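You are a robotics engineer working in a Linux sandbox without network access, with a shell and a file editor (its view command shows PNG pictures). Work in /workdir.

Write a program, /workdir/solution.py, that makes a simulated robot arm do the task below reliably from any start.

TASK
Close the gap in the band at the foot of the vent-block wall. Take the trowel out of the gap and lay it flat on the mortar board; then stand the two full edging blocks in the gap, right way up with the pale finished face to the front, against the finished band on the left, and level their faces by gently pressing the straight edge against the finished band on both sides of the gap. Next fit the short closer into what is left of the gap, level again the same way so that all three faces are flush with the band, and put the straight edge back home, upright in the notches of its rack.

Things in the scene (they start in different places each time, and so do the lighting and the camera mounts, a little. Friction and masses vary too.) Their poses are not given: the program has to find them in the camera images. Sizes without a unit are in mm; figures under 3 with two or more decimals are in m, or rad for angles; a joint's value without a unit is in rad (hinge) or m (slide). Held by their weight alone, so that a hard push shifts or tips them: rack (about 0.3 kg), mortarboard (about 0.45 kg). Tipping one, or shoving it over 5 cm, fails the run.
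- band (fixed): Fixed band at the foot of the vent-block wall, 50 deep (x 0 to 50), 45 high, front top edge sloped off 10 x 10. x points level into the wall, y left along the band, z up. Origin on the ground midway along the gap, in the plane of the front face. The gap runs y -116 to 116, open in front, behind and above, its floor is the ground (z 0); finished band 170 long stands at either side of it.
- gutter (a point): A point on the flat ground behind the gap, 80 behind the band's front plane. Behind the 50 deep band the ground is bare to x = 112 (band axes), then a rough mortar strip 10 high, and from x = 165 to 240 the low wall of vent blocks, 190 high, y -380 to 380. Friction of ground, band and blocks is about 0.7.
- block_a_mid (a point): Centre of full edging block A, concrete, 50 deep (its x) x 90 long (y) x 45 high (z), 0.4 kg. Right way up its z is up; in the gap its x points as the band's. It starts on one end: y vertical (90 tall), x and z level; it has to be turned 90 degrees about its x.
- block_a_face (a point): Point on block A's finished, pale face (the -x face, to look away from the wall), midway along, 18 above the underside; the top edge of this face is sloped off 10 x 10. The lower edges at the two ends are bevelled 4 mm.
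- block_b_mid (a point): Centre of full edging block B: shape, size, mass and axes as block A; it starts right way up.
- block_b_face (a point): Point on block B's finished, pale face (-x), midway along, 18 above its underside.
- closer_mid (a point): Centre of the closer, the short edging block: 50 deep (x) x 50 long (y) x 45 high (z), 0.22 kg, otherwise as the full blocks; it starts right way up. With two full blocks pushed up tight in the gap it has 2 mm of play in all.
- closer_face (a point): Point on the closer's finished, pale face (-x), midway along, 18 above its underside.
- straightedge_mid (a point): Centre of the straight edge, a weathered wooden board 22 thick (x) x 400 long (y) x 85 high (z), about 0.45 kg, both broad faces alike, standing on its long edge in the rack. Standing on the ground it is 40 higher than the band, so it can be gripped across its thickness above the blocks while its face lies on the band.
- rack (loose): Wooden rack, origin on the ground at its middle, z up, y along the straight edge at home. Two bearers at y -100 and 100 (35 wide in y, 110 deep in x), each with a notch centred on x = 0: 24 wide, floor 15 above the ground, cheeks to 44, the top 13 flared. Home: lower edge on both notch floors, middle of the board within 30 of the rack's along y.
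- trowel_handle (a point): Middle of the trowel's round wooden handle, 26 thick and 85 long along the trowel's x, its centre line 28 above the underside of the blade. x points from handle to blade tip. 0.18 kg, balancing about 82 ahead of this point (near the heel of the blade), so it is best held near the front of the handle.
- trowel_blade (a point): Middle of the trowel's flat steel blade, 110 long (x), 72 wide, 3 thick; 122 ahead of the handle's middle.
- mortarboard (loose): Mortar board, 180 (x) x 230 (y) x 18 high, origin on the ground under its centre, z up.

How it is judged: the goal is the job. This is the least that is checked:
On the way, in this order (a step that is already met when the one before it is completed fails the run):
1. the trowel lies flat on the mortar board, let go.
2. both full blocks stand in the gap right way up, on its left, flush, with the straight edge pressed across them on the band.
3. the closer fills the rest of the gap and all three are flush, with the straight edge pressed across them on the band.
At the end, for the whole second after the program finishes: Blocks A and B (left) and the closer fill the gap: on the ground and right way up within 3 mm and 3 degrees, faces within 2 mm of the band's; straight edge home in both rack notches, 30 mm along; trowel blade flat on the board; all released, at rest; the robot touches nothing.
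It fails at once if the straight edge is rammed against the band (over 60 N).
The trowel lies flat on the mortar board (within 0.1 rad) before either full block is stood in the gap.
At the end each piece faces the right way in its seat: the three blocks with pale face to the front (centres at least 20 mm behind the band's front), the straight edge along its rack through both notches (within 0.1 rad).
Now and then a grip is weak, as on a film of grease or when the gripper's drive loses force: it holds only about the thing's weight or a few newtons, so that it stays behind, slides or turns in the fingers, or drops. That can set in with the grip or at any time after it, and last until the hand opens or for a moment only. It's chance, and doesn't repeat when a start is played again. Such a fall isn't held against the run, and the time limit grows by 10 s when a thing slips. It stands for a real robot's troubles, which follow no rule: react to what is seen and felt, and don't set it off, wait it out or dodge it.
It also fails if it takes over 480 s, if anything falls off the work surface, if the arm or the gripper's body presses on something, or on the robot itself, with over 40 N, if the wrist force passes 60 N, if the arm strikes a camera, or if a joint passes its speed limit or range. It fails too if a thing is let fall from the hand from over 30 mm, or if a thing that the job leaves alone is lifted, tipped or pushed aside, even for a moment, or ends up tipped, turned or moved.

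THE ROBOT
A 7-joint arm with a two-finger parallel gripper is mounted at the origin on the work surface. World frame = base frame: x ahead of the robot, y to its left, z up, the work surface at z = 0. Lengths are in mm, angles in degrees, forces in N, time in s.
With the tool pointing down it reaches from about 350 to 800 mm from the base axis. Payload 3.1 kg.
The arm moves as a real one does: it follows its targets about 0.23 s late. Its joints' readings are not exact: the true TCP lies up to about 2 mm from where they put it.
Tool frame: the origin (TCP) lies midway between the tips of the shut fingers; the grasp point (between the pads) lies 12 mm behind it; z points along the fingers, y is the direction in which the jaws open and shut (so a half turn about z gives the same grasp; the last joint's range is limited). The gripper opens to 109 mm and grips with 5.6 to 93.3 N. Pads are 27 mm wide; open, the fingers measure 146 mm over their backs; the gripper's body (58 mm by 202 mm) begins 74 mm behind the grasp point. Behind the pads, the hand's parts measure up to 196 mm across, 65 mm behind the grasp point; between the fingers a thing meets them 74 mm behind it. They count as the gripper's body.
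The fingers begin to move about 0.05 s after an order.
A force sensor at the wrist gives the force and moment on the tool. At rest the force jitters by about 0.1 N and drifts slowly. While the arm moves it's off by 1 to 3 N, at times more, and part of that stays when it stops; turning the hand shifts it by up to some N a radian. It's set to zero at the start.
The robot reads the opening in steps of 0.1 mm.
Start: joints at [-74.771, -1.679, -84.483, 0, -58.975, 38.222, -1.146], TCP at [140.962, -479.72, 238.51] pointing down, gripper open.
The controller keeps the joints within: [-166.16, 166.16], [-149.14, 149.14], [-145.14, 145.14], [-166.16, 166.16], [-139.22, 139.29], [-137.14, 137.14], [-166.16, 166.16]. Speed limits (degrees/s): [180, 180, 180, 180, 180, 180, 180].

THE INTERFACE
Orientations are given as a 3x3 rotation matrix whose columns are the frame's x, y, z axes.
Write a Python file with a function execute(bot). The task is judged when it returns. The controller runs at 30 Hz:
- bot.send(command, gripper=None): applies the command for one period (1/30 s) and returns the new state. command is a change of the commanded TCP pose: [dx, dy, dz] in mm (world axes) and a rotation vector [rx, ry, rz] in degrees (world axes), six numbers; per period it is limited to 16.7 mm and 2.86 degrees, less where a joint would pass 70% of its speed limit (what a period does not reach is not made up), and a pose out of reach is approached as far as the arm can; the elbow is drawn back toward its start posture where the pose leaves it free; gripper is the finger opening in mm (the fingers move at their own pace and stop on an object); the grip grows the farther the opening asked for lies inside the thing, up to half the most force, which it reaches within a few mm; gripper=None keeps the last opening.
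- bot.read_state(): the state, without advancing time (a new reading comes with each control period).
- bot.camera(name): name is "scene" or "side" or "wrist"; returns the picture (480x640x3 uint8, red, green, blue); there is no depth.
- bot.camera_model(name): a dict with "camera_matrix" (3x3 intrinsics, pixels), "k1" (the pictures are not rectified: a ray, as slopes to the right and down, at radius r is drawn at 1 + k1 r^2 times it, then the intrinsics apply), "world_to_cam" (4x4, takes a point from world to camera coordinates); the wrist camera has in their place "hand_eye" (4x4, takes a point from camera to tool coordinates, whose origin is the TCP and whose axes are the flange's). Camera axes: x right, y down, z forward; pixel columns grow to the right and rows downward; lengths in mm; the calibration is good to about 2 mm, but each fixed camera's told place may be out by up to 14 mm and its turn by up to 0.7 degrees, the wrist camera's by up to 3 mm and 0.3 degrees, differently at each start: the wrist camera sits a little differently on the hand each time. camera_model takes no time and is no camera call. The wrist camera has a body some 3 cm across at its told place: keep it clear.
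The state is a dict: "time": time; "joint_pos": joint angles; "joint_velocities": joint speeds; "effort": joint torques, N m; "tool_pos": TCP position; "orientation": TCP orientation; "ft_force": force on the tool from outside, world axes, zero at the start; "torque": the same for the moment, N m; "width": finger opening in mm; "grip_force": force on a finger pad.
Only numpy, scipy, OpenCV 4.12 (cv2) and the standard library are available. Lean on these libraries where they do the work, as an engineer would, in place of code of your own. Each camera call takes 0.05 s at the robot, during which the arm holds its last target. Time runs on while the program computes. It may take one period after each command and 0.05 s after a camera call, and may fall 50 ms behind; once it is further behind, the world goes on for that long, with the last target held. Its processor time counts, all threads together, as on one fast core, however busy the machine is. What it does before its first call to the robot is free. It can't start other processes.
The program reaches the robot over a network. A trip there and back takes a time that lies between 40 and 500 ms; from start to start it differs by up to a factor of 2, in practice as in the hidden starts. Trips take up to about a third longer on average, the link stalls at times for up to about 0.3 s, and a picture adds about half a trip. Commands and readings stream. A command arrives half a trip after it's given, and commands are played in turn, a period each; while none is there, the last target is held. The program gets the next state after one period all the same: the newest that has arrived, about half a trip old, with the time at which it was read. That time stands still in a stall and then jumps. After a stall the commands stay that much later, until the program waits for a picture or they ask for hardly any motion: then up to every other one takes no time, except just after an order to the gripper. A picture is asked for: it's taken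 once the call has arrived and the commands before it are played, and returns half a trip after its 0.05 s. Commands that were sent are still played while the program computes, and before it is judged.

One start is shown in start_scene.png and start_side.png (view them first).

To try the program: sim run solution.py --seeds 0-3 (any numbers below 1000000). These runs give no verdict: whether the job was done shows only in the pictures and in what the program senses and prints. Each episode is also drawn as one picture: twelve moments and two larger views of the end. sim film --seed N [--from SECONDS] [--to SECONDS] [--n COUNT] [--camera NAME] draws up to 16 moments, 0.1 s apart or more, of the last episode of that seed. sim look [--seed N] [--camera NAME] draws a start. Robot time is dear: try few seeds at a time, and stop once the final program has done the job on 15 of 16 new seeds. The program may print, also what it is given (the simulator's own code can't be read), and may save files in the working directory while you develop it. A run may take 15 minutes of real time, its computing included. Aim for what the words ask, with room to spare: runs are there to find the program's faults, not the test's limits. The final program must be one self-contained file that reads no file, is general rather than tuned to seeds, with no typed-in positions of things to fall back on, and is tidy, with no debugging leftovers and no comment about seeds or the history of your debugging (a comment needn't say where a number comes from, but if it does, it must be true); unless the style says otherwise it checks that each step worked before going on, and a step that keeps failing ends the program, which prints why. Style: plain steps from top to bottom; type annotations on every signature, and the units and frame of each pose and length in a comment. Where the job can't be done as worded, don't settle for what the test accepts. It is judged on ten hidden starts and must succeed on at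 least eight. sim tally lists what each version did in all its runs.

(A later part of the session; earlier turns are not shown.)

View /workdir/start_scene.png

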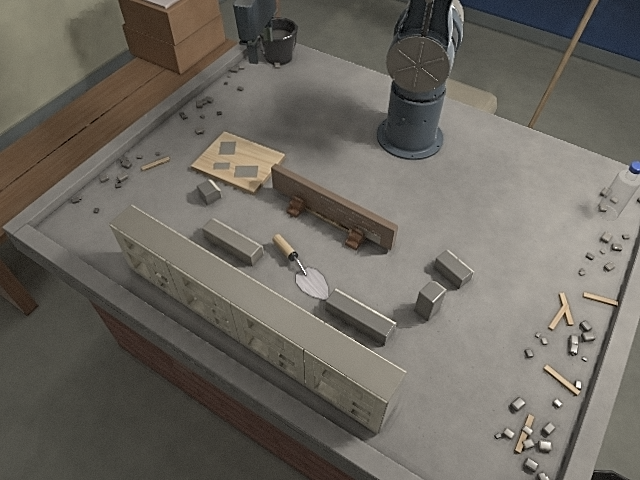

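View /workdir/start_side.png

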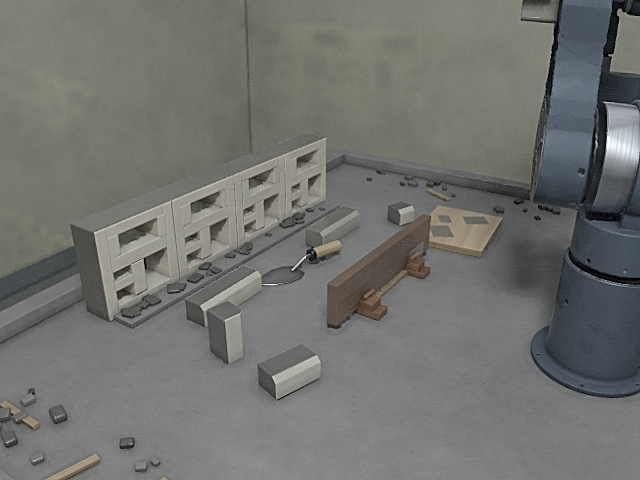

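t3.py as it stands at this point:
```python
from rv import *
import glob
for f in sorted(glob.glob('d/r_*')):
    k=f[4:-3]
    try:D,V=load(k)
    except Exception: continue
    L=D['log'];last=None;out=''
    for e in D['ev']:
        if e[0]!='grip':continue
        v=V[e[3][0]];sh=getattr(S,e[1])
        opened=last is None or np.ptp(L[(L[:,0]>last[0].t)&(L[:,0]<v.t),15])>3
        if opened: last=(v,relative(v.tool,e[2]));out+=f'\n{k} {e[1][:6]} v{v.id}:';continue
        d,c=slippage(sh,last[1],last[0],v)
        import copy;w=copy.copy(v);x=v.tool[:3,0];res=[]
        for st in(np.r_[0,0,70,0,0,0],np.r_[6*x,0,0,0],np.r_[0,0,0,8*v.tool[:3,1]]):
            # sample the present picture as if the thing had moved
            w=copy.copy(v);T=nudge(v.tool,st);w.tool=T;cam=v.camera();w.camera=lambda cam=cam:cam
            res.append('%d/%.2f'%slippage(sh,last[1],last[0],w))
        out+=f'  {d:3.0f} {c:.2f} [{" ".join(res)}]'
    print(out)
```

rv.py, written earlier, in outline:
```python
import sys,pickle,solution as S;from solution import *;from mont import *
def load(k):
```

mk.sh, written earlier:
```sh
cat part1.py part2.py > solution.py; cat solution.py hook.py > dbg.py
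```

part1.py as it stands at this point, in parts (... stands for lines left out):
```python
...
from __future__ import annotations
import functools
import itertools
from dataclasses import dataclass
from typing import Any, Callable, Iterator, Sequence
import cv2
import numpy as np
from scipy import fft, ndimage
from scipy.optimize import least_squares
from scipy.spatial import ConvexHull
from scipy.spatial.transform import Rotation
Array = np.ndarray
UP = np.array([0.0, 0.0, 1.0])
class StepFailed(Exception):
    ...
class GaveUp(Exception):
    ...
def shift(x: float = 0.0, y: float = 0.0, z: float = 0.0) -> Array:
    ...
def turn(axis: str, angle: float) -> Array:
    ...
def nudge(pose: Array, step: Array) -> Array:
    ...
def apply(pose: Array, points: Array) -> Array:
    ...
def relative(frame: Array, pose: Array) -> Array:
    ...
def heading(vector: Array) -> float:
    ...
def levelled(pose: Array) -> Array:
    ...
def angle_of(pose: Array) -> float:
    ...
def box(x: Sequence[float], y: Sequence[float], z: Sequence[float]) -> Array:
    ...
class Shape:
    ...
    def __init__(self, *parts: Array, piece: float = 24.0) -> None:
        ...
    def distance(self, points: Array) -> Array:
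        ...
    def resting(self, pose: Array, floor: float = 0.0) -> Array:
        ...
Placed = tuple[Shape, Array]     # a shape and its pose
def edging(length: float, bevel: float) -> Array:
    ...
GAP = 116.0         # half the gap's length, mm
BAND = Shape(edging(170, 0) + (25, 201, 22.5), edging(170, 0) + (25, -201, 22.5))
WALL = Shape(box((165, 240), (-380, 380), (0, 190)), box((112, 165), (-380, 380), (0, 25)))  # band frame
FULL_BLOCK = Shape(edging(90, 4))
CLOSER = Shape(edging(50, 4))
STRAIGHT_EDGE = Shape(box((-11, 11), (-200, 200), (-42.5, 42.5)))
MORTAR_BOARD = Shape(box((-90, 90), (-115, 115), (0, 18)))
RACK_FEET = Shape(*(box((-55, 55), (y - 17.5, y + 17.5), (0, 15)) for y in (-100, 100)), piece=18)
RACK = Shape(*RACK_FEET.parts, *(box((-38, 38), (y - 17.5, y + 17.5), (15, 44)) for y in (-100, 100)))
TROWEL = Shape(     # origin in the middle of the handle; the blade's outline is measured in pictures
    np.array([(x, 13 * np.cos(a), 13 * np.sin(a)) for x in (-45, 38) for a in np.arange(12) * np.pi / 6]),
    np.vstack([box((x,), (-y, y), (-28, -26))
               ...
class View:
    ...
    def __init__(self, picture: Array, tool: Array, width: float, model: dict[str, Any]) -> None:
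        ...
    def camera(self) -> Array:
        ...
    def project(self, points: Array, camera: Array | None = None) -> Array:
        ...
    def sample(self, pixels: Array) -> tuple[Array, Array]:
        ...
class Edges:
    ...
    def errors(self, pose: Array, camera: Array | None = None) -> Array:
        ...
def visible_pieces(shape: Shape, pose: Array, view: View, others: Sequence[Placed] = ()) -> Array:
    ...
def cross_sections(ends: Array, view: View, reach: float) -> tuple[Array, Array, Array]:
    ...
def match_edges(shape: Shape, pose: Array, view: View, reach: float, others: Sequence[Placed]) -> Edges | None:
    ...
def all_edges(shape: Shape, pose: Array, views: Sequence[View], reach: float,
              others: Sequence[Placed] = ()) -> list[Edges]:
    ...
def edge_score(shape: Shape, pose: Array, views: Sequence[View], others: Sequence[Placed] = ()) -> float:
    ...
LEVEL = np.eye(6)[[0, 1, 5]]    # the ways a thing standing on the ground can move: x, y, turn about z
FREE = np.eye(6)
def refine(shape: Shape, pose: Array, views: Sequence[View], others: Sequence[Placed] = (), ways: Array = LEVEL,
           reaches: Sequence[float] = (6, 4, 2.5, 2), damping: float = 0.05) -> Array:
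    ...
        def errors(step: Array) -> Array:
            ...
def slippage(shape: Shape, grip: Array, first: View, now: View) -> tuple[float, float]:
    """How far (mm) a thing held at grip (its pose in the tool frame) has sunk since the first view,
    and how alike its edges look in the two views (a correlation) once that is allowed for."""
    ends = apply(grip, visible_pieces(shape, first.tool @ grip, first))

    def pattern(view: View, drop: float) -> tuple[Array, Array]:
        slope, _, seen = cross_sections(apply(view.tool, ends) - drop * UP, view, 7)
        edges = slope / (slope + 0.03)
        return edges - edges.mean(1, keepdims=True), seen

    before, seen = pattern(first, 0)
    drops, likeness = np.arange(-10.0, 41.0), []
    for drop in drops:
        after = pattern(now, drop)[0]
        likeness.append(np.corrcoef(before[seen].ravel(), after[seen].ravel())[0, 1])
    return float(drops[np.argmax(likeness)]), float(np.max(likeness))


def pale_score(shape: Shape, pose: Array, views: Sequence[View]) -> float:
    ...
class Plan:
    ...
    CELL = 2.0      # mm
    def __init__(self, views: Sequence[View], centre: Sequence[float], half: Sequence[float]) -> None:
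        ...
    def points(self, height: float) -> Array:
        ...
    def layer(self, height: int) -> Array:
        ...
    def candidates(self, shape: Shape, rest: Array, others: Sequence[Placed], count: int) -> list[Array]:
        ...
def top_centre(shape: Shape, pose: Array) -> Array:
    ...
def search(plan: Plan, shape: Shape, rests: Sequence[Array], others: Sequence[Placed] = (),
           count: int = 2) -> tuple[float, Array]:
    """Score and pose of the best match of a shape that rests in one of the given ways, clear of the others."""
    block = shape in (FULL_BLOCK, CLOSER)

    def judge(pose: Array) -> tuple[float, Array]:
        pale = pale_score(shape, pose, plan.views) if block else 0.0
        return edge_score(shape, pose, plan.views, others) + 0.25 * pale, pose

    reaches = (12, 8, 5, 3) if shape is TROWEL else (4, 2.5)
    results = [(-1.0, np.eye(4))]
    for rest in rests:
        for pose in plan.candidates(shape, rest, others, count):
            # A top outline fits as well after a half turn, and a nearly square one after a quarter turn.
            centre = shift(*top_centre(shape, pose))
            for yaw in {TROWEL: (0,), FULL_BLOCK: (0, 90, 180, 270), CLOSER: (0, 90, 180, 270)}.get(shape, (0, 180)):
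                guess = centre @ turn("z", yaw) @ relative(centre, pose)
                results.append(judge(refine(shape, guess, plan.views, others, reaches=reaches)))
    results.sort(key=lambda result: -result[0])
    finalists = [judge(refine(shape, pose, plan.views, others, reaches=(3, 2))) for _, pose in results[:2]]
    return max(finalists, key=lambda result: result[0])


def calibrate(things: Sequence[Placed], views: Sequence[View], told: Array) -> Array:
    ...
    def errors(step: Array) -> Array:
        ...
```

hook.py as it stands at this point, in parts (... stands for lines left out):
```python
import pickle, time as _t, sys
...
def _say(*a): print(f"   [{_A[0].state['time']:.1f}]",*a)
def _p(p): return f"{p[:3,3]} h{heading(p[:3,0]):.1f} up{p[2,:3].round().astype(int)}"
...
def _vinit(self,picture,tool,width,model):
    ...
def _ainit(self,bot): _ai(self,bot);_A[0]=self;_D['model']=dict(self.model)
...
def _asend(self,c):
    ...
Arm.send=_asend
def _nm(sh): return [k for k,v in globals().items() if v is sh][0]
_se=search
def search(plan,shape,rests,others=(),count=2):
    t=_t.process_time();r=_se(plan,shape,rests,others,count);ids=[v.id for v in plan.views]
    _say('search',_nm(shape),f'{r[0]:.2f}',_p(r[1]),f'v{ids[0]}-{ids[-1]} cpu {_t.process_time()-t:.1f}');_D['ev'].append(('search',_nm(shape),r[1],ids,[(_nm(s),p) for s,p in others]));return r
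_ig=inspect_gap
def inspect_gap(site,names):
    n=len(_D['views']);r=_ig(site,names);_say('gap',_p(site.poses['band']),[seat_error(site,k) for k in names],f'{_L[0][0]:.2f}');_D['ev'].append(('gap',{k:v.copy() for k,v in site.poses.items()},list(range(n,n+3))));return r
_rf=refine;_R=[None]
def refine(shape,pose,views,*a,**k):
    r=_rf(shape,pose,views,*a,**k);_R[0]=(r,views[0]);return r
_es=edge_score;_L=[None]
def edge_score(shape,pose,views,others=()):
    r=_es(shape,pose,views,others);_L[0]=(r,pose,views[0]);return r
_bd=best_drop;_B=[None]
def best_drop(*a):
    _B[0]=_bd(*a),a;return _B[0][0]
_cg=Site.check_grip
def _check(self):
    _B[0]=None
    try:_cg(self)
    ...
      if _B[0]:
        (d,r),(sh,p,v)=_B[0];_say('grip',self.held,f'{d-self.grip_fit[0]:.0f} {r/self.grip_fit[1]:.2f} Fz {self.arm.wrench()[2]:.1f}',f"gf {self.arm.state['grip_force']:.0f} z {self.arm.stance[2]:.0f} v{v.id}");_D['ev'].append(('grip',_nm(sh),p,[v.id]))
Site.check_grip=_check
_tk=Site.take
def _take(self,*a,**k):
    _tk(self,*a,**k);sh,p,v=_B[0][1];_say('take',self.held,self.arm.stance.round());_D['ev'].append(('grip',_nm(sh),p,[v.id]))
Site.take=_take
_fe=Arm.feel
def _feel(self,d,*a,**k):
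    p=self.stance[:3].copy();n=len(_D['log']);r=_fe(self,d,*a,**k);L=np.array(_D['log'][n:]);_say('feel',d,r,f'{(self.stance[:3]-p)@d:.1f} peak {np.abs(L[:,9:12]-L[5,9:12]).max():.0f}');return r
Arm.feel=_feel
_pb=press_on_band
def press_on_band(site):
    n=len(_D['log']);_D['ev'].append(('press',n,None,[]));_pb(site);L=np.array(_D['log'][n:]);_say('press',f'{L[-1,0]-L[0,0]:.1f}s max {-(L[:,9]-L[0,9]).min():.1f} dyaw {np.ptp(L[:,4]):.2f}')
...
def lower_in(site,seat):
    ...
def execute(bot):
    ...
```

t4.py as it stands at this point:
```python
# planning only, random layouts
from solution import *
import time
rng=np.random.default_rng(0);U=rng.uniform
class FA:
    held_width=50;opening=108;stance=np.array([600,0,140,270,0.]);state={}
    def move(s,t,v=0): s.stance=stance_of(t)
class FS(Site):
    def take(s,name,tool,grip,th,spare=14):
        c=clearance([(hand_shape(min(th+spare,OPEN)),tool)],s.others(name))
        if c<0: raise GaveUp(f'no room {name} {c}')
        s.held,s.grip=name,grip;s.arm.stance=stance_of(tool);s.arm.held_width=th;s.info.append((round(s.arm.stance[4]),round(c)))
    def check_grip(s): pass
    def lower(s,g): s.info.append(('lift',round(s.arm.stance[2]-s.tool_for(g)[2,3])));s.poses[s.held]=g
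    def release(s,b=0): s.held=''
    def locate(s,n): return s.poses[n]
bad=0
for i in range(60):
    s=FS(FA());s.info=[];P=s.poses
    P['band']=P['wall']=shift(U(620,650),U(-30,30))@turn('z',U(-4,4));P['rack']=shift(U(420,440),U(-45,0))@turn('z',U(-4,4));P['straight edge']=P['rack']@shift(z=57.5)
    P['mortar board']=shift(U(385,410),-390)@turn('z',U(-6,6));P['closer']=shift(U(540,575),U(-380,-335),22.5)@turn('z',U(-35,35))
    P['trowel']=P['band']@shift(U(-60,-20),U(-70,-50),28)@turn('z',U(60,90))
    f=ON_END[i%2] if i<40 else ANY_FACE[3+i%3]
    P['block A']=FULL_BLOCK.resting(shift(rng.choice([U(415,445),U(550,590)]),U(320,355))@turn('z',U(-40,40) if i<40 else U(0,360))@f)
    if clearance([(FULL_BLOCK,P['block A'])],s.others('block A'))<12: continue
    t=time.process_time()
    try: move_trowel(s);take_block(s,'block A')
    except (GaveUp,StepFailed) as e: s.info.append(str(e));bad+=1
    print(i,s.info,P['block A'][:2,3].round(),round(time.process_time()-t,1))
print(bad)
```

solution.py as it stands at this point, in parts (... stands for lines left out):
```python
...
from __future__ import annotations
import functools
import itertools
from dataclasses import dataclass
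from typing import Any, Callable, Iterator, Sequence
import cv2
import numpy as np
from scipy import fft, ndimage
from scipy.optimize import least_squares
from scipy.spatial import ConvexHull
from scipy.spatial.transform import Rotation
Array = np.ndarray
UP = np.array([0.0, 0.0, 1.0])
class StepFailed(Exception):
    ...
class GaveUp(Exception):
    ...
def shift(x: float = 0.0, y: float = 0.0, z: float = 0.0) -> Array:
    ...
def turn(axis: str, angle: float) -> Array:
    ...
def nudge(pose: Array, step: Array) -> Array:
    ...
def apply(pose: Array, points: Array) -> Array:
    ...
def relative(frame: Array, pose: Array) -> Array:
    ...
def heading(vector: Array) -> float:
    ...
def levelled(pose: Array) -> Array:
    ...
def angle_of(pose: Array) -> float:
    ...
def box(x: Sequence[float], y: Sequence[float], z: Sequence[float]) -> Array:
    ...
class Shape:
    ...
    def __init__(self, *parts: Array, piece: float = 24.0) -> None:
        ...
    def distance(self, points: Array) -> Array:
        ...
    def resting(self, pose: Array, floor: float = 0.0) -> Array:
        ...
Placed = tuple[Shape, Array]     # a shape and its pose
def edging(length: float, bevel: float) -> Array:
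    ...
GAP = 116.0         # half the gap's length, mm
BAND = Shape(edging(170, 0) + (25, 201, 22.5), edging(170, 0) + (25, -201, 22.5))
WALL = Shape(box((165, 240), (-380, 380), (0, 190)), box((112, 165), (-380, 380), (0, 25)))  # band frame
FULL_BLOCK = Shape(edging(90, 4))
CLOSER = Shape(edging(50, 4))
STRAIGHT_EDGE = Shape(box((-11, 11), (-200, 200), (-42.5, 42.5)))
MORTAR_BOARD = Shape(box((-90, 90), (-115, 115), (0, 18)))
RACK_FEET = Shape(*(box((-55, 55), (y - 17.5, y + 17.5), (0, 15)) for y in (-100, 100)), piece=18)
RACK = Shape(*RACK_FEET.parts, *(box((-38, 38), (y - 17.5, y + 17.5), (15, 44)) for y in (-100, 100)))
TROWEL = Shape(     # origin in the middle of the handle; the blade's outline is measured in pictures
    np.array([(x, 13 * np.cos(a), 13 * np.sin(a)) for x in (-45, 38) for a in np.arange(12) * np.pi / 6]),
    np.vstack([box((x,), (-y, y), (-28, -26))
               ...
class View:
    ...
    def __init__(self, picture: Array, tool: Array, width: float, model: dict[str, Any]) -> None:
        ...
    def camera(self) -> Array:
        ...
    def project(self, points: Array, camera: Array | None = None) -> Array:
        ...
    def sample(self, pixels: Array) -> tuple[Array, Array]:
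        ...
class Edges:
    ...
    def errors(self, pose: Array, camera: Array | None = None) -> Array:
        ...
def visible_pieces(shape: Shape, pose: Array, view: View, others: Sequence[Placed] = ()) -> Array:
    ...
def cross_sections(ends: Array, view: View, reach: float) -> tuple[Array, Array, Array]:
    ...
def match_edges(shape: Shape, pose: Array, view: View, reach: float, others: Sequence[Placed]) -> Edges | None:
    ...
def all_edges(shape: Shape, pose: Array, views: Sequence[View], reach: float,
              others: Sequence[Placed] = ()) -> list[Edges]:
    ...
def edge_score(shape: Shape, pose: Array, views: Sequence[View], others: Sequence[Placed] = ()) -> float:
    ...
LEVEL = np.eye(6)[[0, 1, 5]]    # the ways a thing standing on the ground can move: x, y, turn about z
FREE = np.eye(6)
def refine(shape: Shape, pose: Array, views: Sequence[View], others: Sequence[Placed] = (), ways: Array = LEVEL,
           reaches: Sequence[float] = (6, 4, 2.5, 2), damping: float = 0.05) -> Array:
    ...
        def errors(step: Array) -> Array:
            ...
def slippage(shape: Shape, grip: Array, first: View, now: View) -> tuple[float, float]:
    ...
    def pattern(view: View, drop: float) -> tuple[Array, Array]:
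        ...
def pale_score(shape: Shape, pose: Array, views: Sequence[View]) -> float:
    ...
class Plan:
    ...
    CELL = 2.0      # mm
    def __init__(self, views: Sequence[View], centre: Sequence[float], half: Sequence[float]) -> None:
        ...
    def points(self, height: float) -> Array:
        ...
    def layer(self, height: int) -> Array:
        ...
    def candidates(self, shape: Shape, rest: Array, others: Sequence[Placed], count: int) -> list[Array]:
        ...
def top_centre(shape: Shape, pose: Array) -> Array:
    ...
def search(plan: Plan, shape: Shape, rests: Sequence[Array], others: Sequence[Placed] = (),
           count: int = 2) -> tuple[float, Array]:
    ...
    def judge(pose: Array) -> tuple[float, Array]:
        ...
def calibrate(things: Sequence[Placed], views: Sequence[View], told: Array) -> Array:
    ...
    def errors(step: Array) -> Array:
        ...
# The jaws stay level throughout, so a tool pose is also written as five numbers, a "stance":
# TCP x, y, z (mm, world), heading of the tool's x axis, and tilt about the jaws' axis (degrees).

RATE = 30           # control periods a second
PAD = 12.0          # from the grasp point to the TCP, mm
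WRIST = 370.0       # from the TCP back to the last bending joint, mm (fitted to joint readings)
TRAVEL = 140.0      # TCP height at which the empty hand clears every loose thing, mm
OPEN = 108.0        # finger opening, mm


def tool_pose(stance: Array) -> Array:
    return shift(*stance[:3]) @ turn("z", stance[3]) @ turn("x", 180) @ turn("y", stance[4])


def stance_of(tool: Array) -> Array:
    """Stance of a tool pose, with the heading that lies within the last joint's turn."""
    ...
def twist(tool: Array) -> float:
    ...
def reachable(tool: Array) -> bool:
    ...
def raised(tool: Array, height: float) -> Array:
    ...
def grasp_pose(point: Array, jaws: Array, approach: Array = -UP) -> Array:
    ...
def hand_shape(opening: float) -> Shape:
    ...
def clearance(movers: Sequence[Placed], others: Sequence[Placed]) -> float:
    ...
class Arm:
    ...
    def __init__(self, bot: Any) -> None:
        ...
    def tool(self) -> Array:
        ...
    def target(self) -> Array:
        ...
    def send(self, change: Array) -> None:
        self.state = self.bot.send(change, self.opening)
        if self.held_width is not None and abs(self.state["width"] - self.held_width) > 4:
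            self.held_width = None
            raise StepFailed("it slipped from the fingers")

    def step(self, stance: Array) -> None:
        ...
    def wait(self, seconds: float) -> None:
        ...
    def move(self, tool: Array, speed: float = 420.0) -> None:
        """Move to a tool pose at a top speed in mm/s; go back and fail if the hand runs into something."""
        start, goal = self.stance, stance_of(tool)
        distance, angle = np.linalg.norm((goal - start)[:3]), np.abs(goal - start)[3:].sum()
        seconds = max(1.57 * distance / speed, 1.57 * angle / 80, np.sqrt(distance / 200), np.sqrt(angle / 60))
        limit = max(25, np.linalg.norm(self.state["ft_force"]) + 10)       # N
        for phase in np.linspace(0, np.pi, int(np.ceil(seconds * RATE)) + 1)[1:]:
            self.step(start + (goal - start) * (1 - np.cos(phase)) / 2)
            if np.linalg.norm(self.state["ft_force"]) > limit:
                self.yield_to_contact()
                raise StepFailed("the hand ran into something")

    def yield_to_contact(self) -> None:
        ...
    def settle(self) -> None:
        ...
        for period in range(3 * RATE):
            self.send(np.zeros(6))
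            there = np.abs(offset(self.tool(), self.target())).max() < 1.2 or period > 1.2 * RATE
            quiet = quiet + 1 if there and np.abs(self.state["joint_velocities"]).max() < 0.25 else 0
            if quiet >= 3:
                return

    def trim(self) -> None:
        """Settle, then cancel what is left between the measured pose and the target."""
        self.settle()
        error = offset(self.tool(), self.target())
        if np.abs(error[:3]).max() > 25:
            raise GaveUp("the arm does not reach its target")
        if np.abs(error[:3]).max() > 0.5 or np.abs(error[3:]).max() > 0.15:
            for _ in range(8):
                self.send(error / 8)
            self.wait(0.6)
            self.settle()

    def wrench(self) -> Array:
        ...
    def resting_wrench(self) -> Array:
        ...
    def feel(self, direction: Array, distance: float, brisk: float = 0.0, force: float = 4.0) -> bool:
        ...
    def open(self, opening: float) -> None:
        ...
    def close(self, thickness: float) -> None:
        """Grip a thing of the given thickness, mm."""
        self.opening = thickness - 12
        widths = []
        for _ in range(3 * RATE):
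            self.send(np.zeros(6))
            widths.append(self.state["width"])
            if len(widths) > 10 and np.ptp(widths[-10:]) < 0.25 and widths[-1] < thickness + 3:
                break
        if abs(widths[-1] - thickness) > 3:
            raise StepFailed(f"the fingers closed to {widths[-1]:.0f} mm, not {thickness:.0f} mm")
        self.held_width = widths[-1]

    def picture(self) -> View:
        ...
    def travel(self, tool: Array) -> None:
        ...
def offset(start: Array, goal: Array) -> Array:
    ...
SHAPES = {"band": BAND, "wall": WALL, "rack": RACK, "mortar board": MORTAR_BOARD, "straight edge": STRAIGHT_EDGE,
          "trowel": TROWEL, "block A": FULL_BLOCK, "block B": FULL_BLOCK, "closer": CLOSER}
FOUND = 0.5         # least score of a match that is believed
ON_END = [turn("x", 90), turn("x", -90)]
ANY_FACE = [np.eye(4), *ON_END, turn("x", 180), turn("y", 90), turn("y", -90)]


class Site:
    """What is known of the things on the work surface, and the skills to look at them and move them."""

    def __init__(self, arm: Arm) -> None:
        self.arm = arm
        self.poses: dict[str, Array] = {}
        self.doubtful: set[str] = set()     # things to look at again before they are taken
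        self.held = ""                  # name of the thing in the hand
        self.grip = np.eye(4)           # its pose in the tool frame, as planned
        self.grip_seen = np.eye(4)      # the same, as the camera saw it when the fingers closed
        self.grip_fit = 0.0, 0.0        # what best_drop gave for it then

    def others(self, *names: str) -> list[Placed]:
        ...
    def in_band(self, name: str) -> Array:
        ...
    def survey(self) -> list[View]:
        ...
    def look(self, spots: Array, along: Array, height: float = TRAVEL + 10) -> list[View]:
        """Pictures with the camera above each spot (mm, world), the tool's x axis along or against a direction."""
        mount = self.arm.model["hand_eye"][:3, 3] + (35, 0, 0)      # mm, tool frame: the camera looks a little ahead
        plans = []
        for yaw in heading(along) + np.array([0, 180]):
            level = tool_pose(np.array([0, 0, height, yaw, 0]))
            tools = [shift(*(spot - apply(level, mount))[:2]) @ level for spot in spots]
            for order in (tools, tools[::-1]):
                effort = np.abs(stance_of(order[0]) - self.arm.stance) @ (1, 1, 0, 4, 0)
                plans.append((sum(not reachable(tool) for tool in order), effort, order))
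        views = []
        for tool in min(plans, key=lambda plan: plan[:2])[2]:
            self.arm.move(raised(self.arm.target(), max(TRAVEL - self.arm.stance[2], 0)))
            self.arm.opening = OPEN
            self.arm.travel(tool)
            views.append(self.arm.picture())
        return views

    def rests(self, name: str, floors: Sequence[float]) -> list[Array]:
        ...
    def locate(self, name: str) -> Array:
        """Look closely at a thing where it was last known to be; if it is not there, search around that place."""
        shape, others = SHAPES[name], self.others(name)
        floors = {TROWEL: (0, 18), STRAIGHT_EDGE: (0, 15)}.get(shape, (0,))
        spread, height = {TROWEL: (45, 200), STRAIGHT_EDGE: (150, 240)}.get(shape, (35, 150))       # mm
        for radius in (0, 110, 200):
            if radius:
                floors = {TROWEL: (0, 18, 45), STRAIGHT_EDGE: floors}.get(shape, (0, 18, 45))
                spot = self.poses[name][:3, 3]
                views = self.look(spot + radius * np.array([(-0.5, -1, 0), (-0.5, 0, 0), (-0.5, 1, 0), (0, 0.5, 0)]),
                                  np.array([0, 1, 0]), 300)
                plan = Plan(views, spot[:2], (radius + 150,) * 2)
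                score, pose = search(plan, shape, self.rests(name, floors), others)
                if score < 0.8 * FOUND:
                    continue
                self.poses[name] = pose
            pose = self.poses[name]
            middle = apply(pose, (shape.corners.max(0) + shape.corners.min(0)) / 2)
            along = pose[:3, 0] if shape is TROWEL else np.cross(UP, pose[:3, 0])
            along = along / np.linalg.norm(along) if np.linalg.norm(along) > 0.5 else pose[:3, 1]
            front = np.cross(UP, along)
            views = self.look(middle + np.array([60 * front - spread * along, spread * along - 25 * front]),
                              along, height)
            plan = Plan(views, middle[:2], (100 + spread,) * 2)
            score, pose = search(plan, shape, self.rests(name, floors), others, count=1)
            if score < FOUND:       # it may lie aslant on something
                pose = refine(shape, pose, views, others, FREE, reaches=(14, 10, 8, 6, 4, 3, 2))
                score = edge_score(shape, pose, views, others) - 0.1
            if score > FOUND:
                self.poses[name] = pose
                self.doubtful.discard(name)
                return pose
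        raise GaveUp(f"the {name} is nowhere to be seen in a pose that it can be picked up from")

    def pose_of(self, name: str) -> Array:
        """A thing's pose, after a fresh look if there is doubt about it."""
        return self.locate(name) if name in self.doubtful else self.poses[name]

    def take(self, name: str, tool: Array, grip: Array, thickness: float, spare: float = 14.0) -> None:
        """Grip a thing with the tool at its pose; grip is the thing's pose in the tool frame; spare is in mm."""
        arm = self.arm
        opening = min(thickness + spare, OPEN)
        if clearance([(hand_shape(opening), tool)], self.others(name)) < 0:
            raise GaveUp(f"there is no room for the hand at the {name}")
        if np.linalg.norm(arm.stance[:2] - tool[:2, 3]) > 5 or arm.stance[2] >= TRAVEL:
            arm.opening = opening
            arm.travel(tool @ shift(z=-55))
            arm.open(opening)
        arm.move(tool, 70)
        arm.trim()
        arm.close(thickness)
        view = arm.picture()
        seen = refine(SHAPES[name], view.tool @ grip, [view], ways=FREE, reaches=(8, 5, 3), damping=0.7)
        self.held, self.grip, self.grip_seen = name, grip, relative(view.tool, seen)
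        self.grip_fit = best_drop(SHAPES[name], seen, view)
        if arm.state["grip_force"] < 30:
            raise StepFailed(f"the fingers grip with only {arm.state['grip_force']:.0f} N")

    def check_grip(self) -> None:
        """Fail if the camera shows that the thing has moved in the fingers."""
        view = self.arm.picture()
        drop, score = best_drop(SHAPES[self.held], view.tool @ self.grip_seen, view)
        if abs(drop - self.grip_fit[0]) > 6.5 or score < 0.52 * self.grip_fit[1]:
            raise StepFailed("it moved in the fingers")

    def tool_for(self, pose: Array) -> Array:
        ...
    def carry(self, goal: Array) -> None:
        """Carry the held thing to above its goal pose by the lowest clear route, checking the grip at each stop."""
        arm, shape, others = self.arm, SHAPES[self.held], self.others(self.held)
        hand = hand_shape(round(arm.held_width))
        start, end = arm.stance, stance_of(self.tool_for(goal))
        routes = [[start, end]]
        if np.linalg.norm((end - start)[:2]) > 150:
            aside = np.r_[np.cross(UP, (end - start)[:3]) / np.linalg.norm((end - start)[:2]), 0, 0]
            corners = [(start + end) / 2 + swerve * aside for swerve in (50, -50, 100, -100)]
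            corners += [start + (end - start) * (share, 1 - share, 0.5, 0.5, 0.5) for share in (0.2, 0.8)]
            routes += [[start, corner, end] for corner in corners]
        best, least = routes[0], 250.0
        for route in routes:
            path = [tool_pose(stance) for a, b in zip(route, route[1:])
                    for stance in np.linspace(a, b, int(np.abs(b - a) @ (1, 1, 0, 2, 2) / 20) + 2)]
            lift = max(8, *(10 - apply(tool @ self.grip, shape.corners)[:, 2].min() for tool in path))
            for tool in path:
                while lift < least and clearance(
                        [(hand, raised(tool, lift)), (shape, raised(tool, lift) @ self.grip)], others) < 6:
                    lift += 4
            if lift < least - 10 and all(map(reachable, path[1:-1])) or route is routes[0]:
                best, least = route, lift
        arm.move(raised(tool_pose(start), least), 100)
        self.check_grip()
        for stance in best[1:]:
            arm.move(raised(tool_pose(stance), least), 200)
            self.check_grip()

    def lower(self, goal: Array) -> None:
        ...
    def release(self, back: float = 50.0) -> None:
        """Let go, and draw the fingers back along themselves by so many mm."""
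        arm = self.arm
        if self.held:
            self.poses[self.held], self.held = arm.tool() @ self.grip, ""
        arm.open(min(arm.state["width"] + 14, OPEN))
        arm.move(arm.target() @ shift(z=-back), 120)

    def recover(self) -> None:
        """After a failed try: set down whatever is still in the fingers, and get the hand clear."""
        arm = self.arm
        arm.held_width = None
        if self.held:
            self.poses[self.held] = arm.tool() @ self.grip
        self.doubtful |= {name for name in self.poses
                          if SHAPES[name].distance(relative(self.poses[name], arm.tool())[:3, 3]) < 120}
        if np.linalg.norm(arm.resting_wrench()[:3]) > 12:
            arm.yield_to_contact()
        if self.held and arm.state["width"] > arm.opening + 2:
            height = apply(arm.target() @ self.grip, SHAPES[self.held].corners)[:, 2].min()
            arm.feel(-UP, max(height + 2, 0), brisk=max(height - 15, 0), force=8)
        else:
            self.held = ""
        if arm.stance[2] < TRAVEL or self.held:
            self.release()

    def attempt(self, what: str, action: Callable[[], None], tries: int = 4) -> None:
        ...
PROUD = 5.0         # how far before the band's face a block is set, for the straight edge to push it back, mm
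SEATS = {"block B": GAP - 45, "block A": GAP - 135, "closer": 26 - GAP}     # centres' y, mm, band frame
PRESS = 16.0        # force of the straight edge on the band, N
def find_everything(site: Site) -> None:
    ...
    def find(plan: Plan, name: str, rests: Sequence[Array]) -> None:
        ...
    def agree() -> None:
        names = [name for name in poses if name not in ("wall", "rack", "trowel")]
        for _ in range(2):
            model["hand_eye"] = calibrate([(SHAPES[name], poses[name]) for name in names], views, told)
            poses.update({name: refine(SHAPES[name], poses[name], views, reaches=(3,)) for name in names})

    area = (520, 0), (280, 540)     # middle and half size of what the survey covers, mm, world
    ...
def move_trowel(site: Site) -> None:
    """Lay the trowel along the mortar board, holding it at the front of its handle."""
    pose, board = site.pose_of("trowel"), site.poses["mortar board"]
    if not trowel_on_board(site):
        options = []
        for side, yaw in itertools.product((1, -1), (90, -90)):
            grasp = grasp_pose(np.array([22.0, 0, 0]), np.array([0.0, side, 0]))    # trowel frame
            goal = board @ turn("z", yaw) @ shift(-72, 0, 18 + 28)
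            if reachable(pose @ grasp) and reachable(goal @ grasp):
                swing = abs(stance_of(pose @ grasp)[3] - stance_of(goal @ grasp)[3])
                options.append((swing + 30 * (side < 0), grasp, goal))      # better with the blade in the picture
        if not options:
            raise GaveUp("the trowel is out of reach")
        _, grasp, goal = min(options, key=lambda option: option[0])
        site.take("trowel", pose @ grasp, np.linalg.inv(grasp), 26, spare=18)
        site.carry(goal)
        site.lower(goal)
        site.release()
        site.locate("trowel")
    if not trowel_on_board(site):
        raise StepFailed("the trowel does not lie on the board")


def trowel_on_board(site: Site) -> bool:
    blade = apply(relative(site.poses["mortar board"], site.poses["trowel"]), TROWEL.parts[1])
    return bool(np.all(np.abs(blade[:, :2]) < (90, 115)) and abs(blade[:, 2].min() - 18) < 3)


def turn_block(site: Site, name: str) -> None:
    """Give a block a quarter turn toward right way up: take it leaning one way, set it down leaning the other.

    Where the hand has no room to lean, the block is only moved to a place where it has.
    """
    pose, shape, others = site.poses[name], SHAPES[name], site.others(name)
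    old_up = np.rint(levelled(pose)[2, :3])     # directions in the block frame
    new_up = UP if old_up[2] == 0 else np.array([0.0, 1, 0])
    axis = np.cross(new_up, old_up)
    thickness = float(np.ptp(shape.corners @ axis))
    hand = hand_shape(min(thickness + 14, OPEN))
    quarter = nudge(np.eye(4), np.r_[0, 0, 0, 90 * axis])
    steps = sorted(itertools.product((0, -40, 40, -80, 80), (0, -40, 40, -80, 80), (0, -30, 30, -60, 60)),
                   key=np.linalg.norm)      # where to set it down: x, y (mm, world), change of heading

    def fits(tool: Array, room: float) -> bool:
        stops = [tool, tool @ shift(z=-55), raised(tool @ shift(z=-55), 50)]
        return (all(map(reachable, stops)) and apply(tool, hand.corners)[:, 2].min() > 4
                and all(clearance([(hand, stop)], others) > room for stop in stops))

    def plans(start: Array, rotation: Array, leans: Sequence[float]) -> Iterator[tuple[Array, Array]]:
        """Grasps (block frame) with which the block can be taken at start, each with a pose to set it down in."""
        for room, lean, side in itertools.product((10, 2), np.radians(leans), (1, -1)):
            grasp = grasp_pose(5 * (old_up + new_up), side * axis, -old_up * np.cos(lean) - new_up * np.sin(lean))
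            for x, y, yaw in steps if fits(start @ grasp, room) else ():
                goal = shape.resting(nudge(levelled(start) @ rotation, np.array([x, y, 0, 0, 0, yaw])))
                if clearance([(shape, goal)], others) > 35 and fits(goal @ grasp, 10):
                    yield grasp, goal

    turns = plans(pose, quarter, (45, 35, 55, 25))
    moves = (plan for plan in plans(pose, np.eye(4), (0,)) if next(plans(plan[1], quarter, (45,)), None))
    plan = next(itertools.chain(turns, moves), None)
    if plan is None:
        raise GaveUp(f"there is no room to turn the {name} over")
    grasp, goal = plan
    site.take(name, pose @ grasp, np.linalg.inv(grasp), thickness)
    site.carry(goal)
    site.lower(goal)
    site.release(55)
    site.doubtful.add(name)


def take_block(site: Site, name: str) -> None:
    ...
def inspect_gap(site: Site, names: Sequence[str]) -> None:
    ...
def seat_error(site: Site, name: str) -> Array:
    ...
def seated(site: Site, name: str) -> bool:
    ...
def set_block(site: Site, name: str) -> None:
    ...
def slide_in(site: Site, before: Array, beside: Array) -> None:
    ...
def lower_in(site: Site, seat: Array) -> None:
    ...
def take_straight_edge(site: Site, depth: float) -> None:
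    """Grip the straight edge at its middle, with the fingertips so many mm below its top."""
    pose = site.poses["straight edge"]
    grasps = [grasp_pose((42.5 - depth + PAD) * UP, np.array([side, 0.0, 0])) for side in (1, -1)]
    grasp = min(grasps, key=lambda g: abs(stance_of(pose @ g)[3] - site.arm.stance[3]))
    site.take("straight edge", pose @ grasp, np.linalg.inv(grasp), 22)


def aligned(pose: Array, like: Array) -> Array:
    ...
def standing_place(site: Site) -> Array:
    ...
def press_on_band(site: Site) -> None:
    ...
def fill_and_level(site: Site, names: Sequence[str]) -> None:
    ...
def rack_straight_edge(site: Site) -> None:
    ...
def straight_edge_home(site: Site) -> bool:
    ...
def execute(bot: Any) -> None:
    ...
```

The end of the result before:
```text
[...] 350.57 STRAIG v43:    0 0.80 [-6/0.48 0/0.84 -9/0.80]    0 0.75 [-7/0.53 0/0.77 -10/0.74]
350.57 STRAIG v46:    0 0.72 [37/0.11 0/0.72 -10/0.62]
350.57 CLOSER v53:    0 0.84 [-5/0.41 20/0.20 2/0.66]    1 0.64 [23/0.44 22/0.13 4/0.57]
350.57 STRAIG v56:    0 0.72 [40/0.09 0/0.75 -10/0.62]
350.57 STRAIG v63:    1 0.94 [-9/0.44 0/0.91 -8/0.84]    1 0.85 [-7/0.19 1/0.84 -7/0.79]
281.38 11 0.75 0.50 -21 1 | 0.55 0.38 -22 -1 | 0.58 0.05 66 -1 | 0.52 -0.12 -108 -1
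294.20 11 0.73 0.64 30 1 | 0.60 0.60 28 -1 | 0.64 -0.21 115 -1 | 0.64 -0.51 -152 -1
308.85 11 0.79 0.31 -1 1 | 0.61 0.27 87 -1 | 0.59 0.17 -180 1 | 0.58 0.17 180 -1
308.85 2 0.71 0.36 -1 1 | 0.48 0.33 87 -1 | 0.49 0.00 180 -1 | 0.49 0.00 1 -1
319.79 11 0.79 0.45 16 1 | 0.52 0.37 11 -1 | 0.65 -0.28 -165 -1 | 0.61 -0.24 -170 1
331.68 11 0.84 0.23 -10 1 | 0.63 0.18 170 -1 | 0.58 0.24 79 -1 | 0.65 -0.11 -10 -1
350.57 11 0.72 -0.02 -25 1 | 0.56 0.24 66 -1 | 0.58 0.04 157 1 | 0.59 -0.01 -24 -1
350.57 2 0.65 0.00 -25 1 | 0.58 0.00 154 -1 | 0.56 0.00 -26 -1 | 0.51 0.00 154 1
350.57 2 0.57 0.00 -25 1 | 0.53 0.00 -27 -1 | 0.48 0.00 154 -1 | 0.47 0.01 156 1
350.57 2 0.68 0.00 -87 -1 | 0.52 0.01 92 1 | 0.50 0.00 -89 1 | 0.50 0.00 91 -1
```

```bash
cd /workdir; python3 - <<'E'
s=open('part1.py').read()
def rep(a,b):
    global s
    assert s.count(a)==1,(a,s.count(a)); s=s.replace(a,b)
rep("else (4, 2.5)\n","else (7, 4, 2.5) if block else (4, 2.5)\n")
rep("results[:2]]","results[:3]]")
rep('''    return float(drops[np.argmax(likeness)]), float(np.max(likeness))''','''    # Shifting light blurs the match, so sinking is believed only if it fits clearly better than staying put.
    best = np.argmax(np.array(likeness) + 0.15 * (np.abs(drops) <= 2))
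    return float(drops[best]), float(likeness[best])''')
open('part1.py','w').write(s)

s=open('part2.py').read()
rep("np.abs(goal - start)[3:].sum()","np.abs(goal - start)[3:] @ (1, 1.8)")
rep('''    def trim(self) -> None:
        """Settle, then cancel what is left between the measured pose and the target."""''','''    def trim(self, tolerance: float = 0.5) -> None:
        """Settle, then cancel what is left between the measured pose and the target if it passes the tolerance (mm)."""''')
rep("np.abs(error[:3]).max() > 0.5 or np.abs(error[3:]).max() > 0.15","np.abs(error * (1, 1, 1, 3, 3, 3)).max() > tolerance")
rep("self.opening = thickness - 12","self.opening = thickness - 7")
rep("self.held_width) > 4:","self.held_width) > 3:")
rep('''        self.grip = np.eye(4)           # its pose in the tool frame, as planned
        self.grip_seen = np.eye(4)      # the same, as the camera saw it when the fingers closed
        self.grip_fit = 0.0, 0.0        # what best_drop gave for it then
''','''        self.grip = np.eye(4)           # its pose in the tool frame
        self.grip_view: View | None = None      # how it looked when the fingers closed
''')
a=s.index("        view = arm.picture()\n        seen");b=s.index("        if arm.state[\"grip_force\"]")
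s=s[:a]+'''        self.held, self.grip = name, grip
        self.grip_view = arm.picture()
'''+s[b:]
a=s.index("        view = self.arm.picture()\n        drop");b=s.index("            raise StepFailed(\"it moved in")
s=s[:a]+'''        shape = SHAPES[self.held]
        drop, likeness = slippage(shape, self.grip, self.grip_view, self.arm.picture())
        if abs(drop) > 7 or likeness < (0.3 if shape in (FULL_BLOCK, CLOSER) else 0.45):
'''+s[b:]
rep('''            arm.open(opening)
''','''            arm.open(opening)
            arm.trim(2)
''')
rep('''            arm.move(raised(tool_pose(stance), least), 200)
            self.check_grip()
''','''            arm.move(raised(tool_pose(stance), least), 200)
            self.check_grip()
        arm.trim(2)
''')
rep('''        if np.linalg.norm(arm.resting_wrench()[:3]) > 12:
            arm.yield_to_contact()
''','''        for _ in range(2):
            if np.linalg.norm(arm.state["ft_force"]) > 12:
                arm.yield_to_contact()
            arm.settle()
''')
rep('''            tools = [shift(*(spot - apply(level, mount))[:2]) @ level for spot in spots]
''','''            tools = [shift(*(spot - apply(level, mount))[:2]) @ level for spot in spots]
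            tools = [shift(*band[:2, 0] * min(60 - relative(band, tool)[0, 3], 0)) @ tool for tool in tools]
''')
rep('''        plans = []
''','''        band, plans = self.poses["band"], []
''')
rep('''the tool's x axis along or against a direction."""''','''the tool's x axis along or against a direction.

        The hand stays on the robot's side of the wall.
        """''')
rep('''        spread, height = {TROWEL: (45, 200), STRAIGHT_EDGE: (150, 240)}.get(shape, (35, 150))       # mm''','''        # The two close views: to either side, toward either end, and the TCP's height, mm.
        aside, spread, height = {TROWEL: (45, 45, 200), STRAIGHT_EDGE: (45, 150, 240)}.get(shape, (105, 25, 150))''')
rep('''            front = np.cross(UP, along)
            views = self.look(middle + np.array([60 * front - spread * along, spread * along - 25 * front]),
                              along, height)''','''            step = aside * np.cross(UP, along) - spread * along
            views = self.look(middle + np.array([step, -step]), along, height)''')
a=s.index("def turn_block");b=s.index("def inspect_gap")
s=s[:a]+'''def has_room(site: Site, name: str, pose: Array, grasp: Array, room: float) -> bool:
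    """Whether the hand can come to a grasp (block frame) on a block at the pose with so many mm to spare."""
    hand = hand_shape(min(thickness_at(name, grasp) + 14, OPEN))
    tool = pose @ grasp
    stops = [tool, tool @ shift(z=-55), raised(tool @ shift(z=-55), 50)]
    return (all(map(reachable, stops)) and apply(tool, hand.corners)[:, 2].min() > 4
            and all(clearance([(hand, stop)], site.others(name)) > room for stop in stops))


def thickness_at(name: str, grasp: Array) -> float:
    """A thing's size between the jaws at a grasp in its own frame, mm."""
    return float(np.ptp(SHAPES[name].corners @ grasp[:3, 1]))


def setting_grasps(site: Site, name: str, pose: Array) -> list[Array]:
    """The best grasps (block frame) from above, on front and back, of a block right way up at the pose."""
    for room, height in itertools.product((3, 0.5), (4, 10, 16)):       # mm; height above the block's centre
        grasps = [grasp_pose(height * UP, np.array([side, 0.0, 0])) for side in (1, -1)]
        if grasps := [grasp for grasp in grasps if has_room(site, name, pose, grasp, room)]:
            break
    return grasps


def rearrangements(site: Site, name: str, pose: Array, tip: bool) -> Iterator[tuple[Array, Array]]:
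    """Grasps (block frame) of a block at the pose, each with a clear pose nearby to set it down in.

    With tip, the block gets a quarter turn toward right way up: it is taken with the hand leaning one way
    and set down with it leaning the other. Without, it is moved upright.
    """
    shape, level = SHAPES[name], levelled(pose)
    up = np.rint(level[2, :3])      # this and the following directions are in the block frame
    if tip:
        new_up = UP if up[2] == 0 else np.array([0.0, 1, 0])
        jaws = np.cross(new_up, up)
        level = level @ nudge(np.eye(4), np.r_[0, 0, 0, 90 * jaws])
        grasps = [grasp_pose(5 * (up + new_up), side * jaws, -up * np.cos(lean) - new_up * np.sin(lean))
                  for lean in np.radians((45, 35, 55, 25)) for side in (1, -1)]
    else:
        grasps = [grasp_pose(height * up, side * jaws, -up)
                  for height in (4, 16) for jaws in np.eye(3)[up == 0] for side in (1, -1)]
    steps = sorted(itertools.product((0, -40, 40, -80, 80), (0, -40, 40, -80, 80), (0, -30, 30, -60, 60)),
                   key=np.linalg.norm)      # x, y (mm, world), change of heading
    for room, grasp in itertools.product((10, 1), grasps):
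        for x, y, yaw in steps if has_room(site, name, pose, grasp, room) else ():
            goal = shape.resting(nudge(level, np.array([x, y, 0, 0, 0, yaw])))
            if clearance([(shape, goal)], site.others(name)) > 30 and has_room(site, name, goal, grasp, 8):
                yield grasp, goal


def take_block(site: Site, name: str) -> None:
    """Take a block from above by its front and back, first turning it right way up or moving it clear if need be."""
    for _ in range(5):
        pose = site.pose_of(name)
        upright = pose[2, 2] > 0.9
        if upright and (grasps := setting_grasps(site, name, pose)):
            grasp = min(grasps, key=lambda g: abs(stance_of(pose @ g)[3] - site.arm.stance[3]))
            site.take(name, grasp)
            return
        turns = () if upright else rearrangements(site, name, pose, tip=True)
        moves = ((grasp, goal) for grasp, goal in rearrangements(site, name, pose, tip=False)
                 if (setting_grasps(site, name, goal) if upright else any(rearrangements(site, name, goal, tip=True))))
        grasp, goal = next(itertools.chain(turns, moves), (None, None))
        if grasp is None:
            raise GaveUp(f"there is no room for the hand at the {name}")
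        site.take(name, grasp)
        site.carry(goal)
        site.lower(goal)
        site.release(55)
        site.doubtful.add(name)
    raise StepFailed("it will not stand right way up")


'''+s[b:]
rep('''def thickness_at(name: str, grasp: Array) -> float:
    """A thing's size between the jaws at a grasp in its own frame, mm."""
    return float(np.ptp(SHAPES[name].corners @ grasp[:3, 1]))


''','')
rep('''class Site:''','''def thickness_at(name: str, grasp: Array) -> float:
    """A thing's size between the jaws at a grasp in its own frame, mm; the trowel is held by its handle."""
    return float(np.ptp(SHAPES[name].parts[0] @ grasp[:3, 1]))


class Site:''')
rep('''    def take(self, name: str, tool: Array, grip: Array, thickness: float, spare: float = 14.0) -> None:
        """Grip a thing with the tool at its pose; grip is the thing's pose in the tool frame; spare is in mm."""
        arm = self.arm
        opening = min(thickness + spare, OPEN)''','''    def take(self, name: str, grasp: Array) -> None:
        """Grip a thing; grasp is the tool's pose in the thing's frame."""
        arm, tool, thickness = self.arm, self.poses[name] @ grasp, thickness_at(name, grasp)
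        opening = min(thickness + SPARE, OPEN)''')
rep("self.held, self.grip = name, grip","self.held, self.grip = name, np.linalg.inv(grasp)")
rep('''site.take("trowel", pose @ grasp, np.linalg.inv(grasp), 26, spare=18)''','''site.take("trowel", grasp)''')
rep('''site.take("straight edge", pose @ grasp, np.linalg.inv(grasp), 22)''','''site.take("straight edge", grasp)''')
rep("grasp) + 14, OPEN","grasp) + SPARE, OPEN");rep('["width"] + 14, OPEN','["width"] + SPARE, OPEN')
rep("OPEN = 108.0        # finger opening, mm\n","OPEN = 108.0        # finger opening, mm\nSPARE = 14.0        # how much wider than a thing the fingers open around it, mm\n")
open('part2.py','w').write(s)

s=open('hook.py').read()
a=s.index("_bd=best_drop");b=s.index("_fe=Arm.feel")
s=s[:a]+'''_sl=slippage
def slippage(sh,g,a,v):
    r=_sl(sh,g,a,v);st=_A[0].state;_say('grip',_nm(sh),'%d %.2f'%r,f"Fz {st['ft_force'][2]:.1f} gf {st['grip_force']:.0f} z {st['tool_pos'][2]:.0f} v{v.id}");_D['ev'].append(('grip',_nm(sh),v.tool@g,[v.id]));return r
_tk=Site.take
def _take(self,*a,**k):
    _tk(self,*a,**k);v=self.grip_view;_say('take',self.held,self.arm.stance.round());_D['ev'].append(('grip',_nm(SHAPES[self.held]),v.tool@self.grip,[v.id]))
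Site.take=_take
'''+s[b:]
open('hook.py','w').write(s)
s=open('t4.py').read()
rep("    def take(s,name,tool,grip,th,spare=14):\n","    def take(s,name,g):\n        tool=s.poses[name]@g;grip=np.linalg.inv(g);th=thickness_at(name,g);spare=14\n")
rep("    def move(s","    def trim(s,t=0): pass\n    def move(s")
rep("range(60)","range(120)")
rep("    if clearance([(FULL","    if i>=60: P['block A']=FULL_BLOCK.resting(P['band']@shift(U(-130,30),U(-100,300))@turn('z',U(-40,40))@ANY_FACE[[0,0,0,1,2,3,4,5][i%8]])\n    if clearance([(FULL")
rep("s.others('block A'))<12","s.others('block A','trowel'))<(12 if i<60 else 2)")
open('t4.py','w').write(s)
E
sh mk.sh; export OMP_NUM_THREADS=1 OPENBLAS_NUM_THREADS=1; python3 t4.py | awk '$1>=60 || /room|will/ || NF==1'; python3 t3.py | sed 's/\[[^]]*\]//g' | grep -E " ([3-9]|1[0-9]) 0\.| 0\.[234]"
cat > t6.py <<'E'
from rv import *
import glob
for f in sorted(glob.glob('d/r_*')):
    k=f[4:-3]
    try:D,V=load(k)
    except Exception: continue
    for e in D['ev']:
        if e[0]=='search' and e[1] in('FULL_BLOCK','CLOSER') and len(e[3])==2:
            sh=getattr(S,e[1]);vs=[V[i] for i in e[3]]
            sc,p=search(Plan(vs,e[2][:2,3]+5,(125,125)),sh,[sh.resting(a) for a in ANY_FACE],[(getattr(S,n),q) for n,q in e[4]],1)
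            print(k,e[3],round(sc,2),round(angle_of(relative(p,e[2]))),(p-e[2])[:3,3],round(heading(p[:3,0])),p[2,:3].round())
E
python3 t6.py
```

```text
60 [(0, 23), ('lift', 98), (-45, 28), ('lift', 20), (0, 61)] [644.  -8.] 0.2
61 ['no room trowel -15.999999999999996'] [584. -49.] 0.0
64 [(0, 10), ('lift', 54), (0, 48)] [596.  13.] 0.1
65 ['no room trowel -16.0'] [595. -39.] 0.0
67 [(0, 41), ('lift', 30), (0, 16), ('lift', 10), (-45, 12), ('lift', 20), (0, 4)] [537. 207.] 0.2
68 [(0, 29), ('lift', 50), (-45, 14), ('lift', 20), (0, 19)] [555. 160.] 0.3
69 [(0, 0), ('lift', 46), (0, 3), ('lift', 10), (-25, 1), ('lift', 27), (-45, 8), ('lift', 20), (0, 9)] [547. -64.] 0.4
70 [(0, 35), ('lift', 38), (35, 27), ('lift', 22), (0, 55)] [581. -11.] 0.2
72 [(0, 15), ('lift', 30), (0, 3)] [551. 148.] 0.3
73 [(0, 44), ('lift', 30), (0, 22)] [527. 247.] 0.2
74 [(0, 12), ('lift', 54), (0, 28)] [576. -69.] 0.1
75 [(0, 3), ('lift', 50), (25, 3), ('lift', 20), (0, 41)] [597. -42.] 0.4
76 [(0, 57), ('lift', 30), (25, 13), ('lift', 20), (0, 17)] [577. 157.] 0.3
77 [(0, 38), ('lift', 42), (-45, 12), ('lift', 23), (25, 3), ('lift', 20), (0, 8)] [552. 201.] 0.3
79 ['no room trowel -10.42684007400203'] [665. -20.] 0.0
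81 [(0, 26), ('lift', 50), (0, 54)] [514. 277.] 0.2
82 [(0, 47), ('lift', 54), (0, 1)] [585. 107.] 0.3
83 [(0, 21), ('lift', 14), (25, 5), ('lift', 20), (0, 12)] [554. 169.] 0.3
84 [(0, 34), ('lift', 14), (-45, 37), ('lift', 20), (0, 4)] [542. 243.] 0.1
85 [(0, 3), ('lift', 54), (-25, 20), ('lift', 23), (0, 23), ('lift', 10), (-45, 14), ('lift', 20), (0, 24)] [668.  57.] 0.4
86 [(0, 13), ('lift', 58), (0, 40), ('lift', 10), (-35, 29), ('lift', 18), (0, 36)] [625.  33.] 0.2
89 [(0, 36), ('lift', 50), (0, 15)] [569. 317.] 0.3
91 [(0, 36), ('lift', 34), (25, 5), ('lift', 20), (0, 6)] [519. 213.] 0.4
92 [(0, 1), ('lift', 82), (0, 14), ('lift', 10), (-45, 9), ('lift', 20), (0, 3)] [541. -59.] 0.6
93 ['no room trowel -0.18389644151744378'] [ 574. -127.] 0.0
94 [(0, 47), ('lift', 30), (0, 43), ('lift', 10), (25, 36), ('lift', 19), (0, 28)] [602.  17.] 0.5
96 [(0, 22), ('lift', 14), (0, 29)] [536. 230.] 0.1
97 [(0, 3), ('lift', 54), (0, 47)] [601.  28.] 0.2
98 [(0, 42), ('lift', 30), (0, 3)] [490. 184.] 0.2
99 ['no room trowel -16.584741948376497'] [564. -55.] 0.0
101 ['no room trowel -15.999999999999996'] [562. -88.] 0.0
102 ['no room trowel -9.809653433880271'] [516. -11.] 0.0
104 ['no room trowel -16.000000000000004'] [554. -66.] 0.0
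105 ['no room trowel -16.0'] [601.   0.] 0.0
108 [(0, 51), ('lift', 30), (-45, 32), ('lift', 20), (0, 11)] [530. 190.] 0.4
109 [(0, 48), ('lift', 54), (-35, 6), ('lift', 23), (25, 3), ('lift', 20), (0, 6)] [531. 214.] 0.3
110 [(0, 45), ('lift', 58), (25, 30), ('lift', 19), (0, 28)] [615.  55.] 0.3
111 ['no room trowel -15.969752379257436'] [564. -96.] 0.0
112 [(0, 19), ('lift', 54), (0, 22)] [567.  51.] 0.2
115 [(0, 39), ('lift', 46), (0, 14), ('lift', 42), (-35, 20), ('lift', 20), (0, 23)] [526. 256.] 0.4
116 ['no room trowel -10.644331703140478'] [658. -51.] 0.0
117 [(0, 57), ('lift', 38), (-45, 12), ('lift', 23), (-45, 26), ('lift', 20), (0, 19)] [564. 230.] 0.3
119 [(0, 41), ('lift', 30), (0, 27), ('lift', 10), (25, 10), ('lift', 19), (0, 55)] [517. 208.] 1.5
11
331.68 CLOSER v40:    0 0.60     2 0.45     2 0.45 
350.57 FULL_B v16:    0 0.86     1 0.37 
350.57 FULL_B v25:    2 0.62     1 0.45 
281.38 [23, 24] 0.83 0 [ 0.01 -0.    0.  ] 9 [0. 0. 1.]
281.38 [28, 29] 0.92 0 [-0.01  0.    0.  ] 3 [0. 0. 1.]
294.20 [22, 23] 0.93 0 [-0. -0.  0.] 58 [0. 0. 1.]
294.20 [35, 36] 0.86 0 [ 0.   -0.01  0.  ] -26 [0. 0. 1.]
308.85 [18, 19] 0.89 0 [-0.01  0.05  0.  ] 25 [0. 0. 1.]
308.85 [24, 25] 0.82 0 [-0.01 -0.01  0.  ] -1 [0. 1. 0.]
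308.85 [29, 30] 0.96 0 [-0.01 -0.    0.  ] -1 [0. 0. 1.]
308.85 [42, 43] 0.82 0 [-0.   -0.03  0.  ] -12 [0. 0. 1.]
319.79 [22, 23] 0.87 0 [ 0.01 -0.05  0.  ] 46 [0. 0. 1.]
319.79 [35, 36] 0.9 0 [0. 0. 0.] 27 [0. 0. 1.]
331.68 [24, 25] 0.88 0 [-0.01  0.    0.  ] 19 [0. 0. 1.]
331.68 [38, 39] 0.99 0 [0.01 0.02 0.  ] -29 [0. 0. 1.]
350.57 [19, 20] 0.61 180 [-0.48 -1.49  0.  ] -26 [0. 1. 0.]
350.57 [23, 24] 0.57 180 [-0.09 -0.05  0.  ] -25 [0. 1. 0.]
350.57 [28, 29] 0.78 0 [ 0.02 -0.01  0.  ] 93 [ 0.  0. -1.]
350.57 [33, 34] 0.72 0 [0.   0.01 0.  ] -88 [ 0. -1.  0.]
350.57 [38, 39] 0.97 0 [ 0. -0.  0.] -88 [0. 0. 1.]
350.57 [51, 52] 0.81 0 [-0. -0.  0.] -34 [0. 0. 1.]
```

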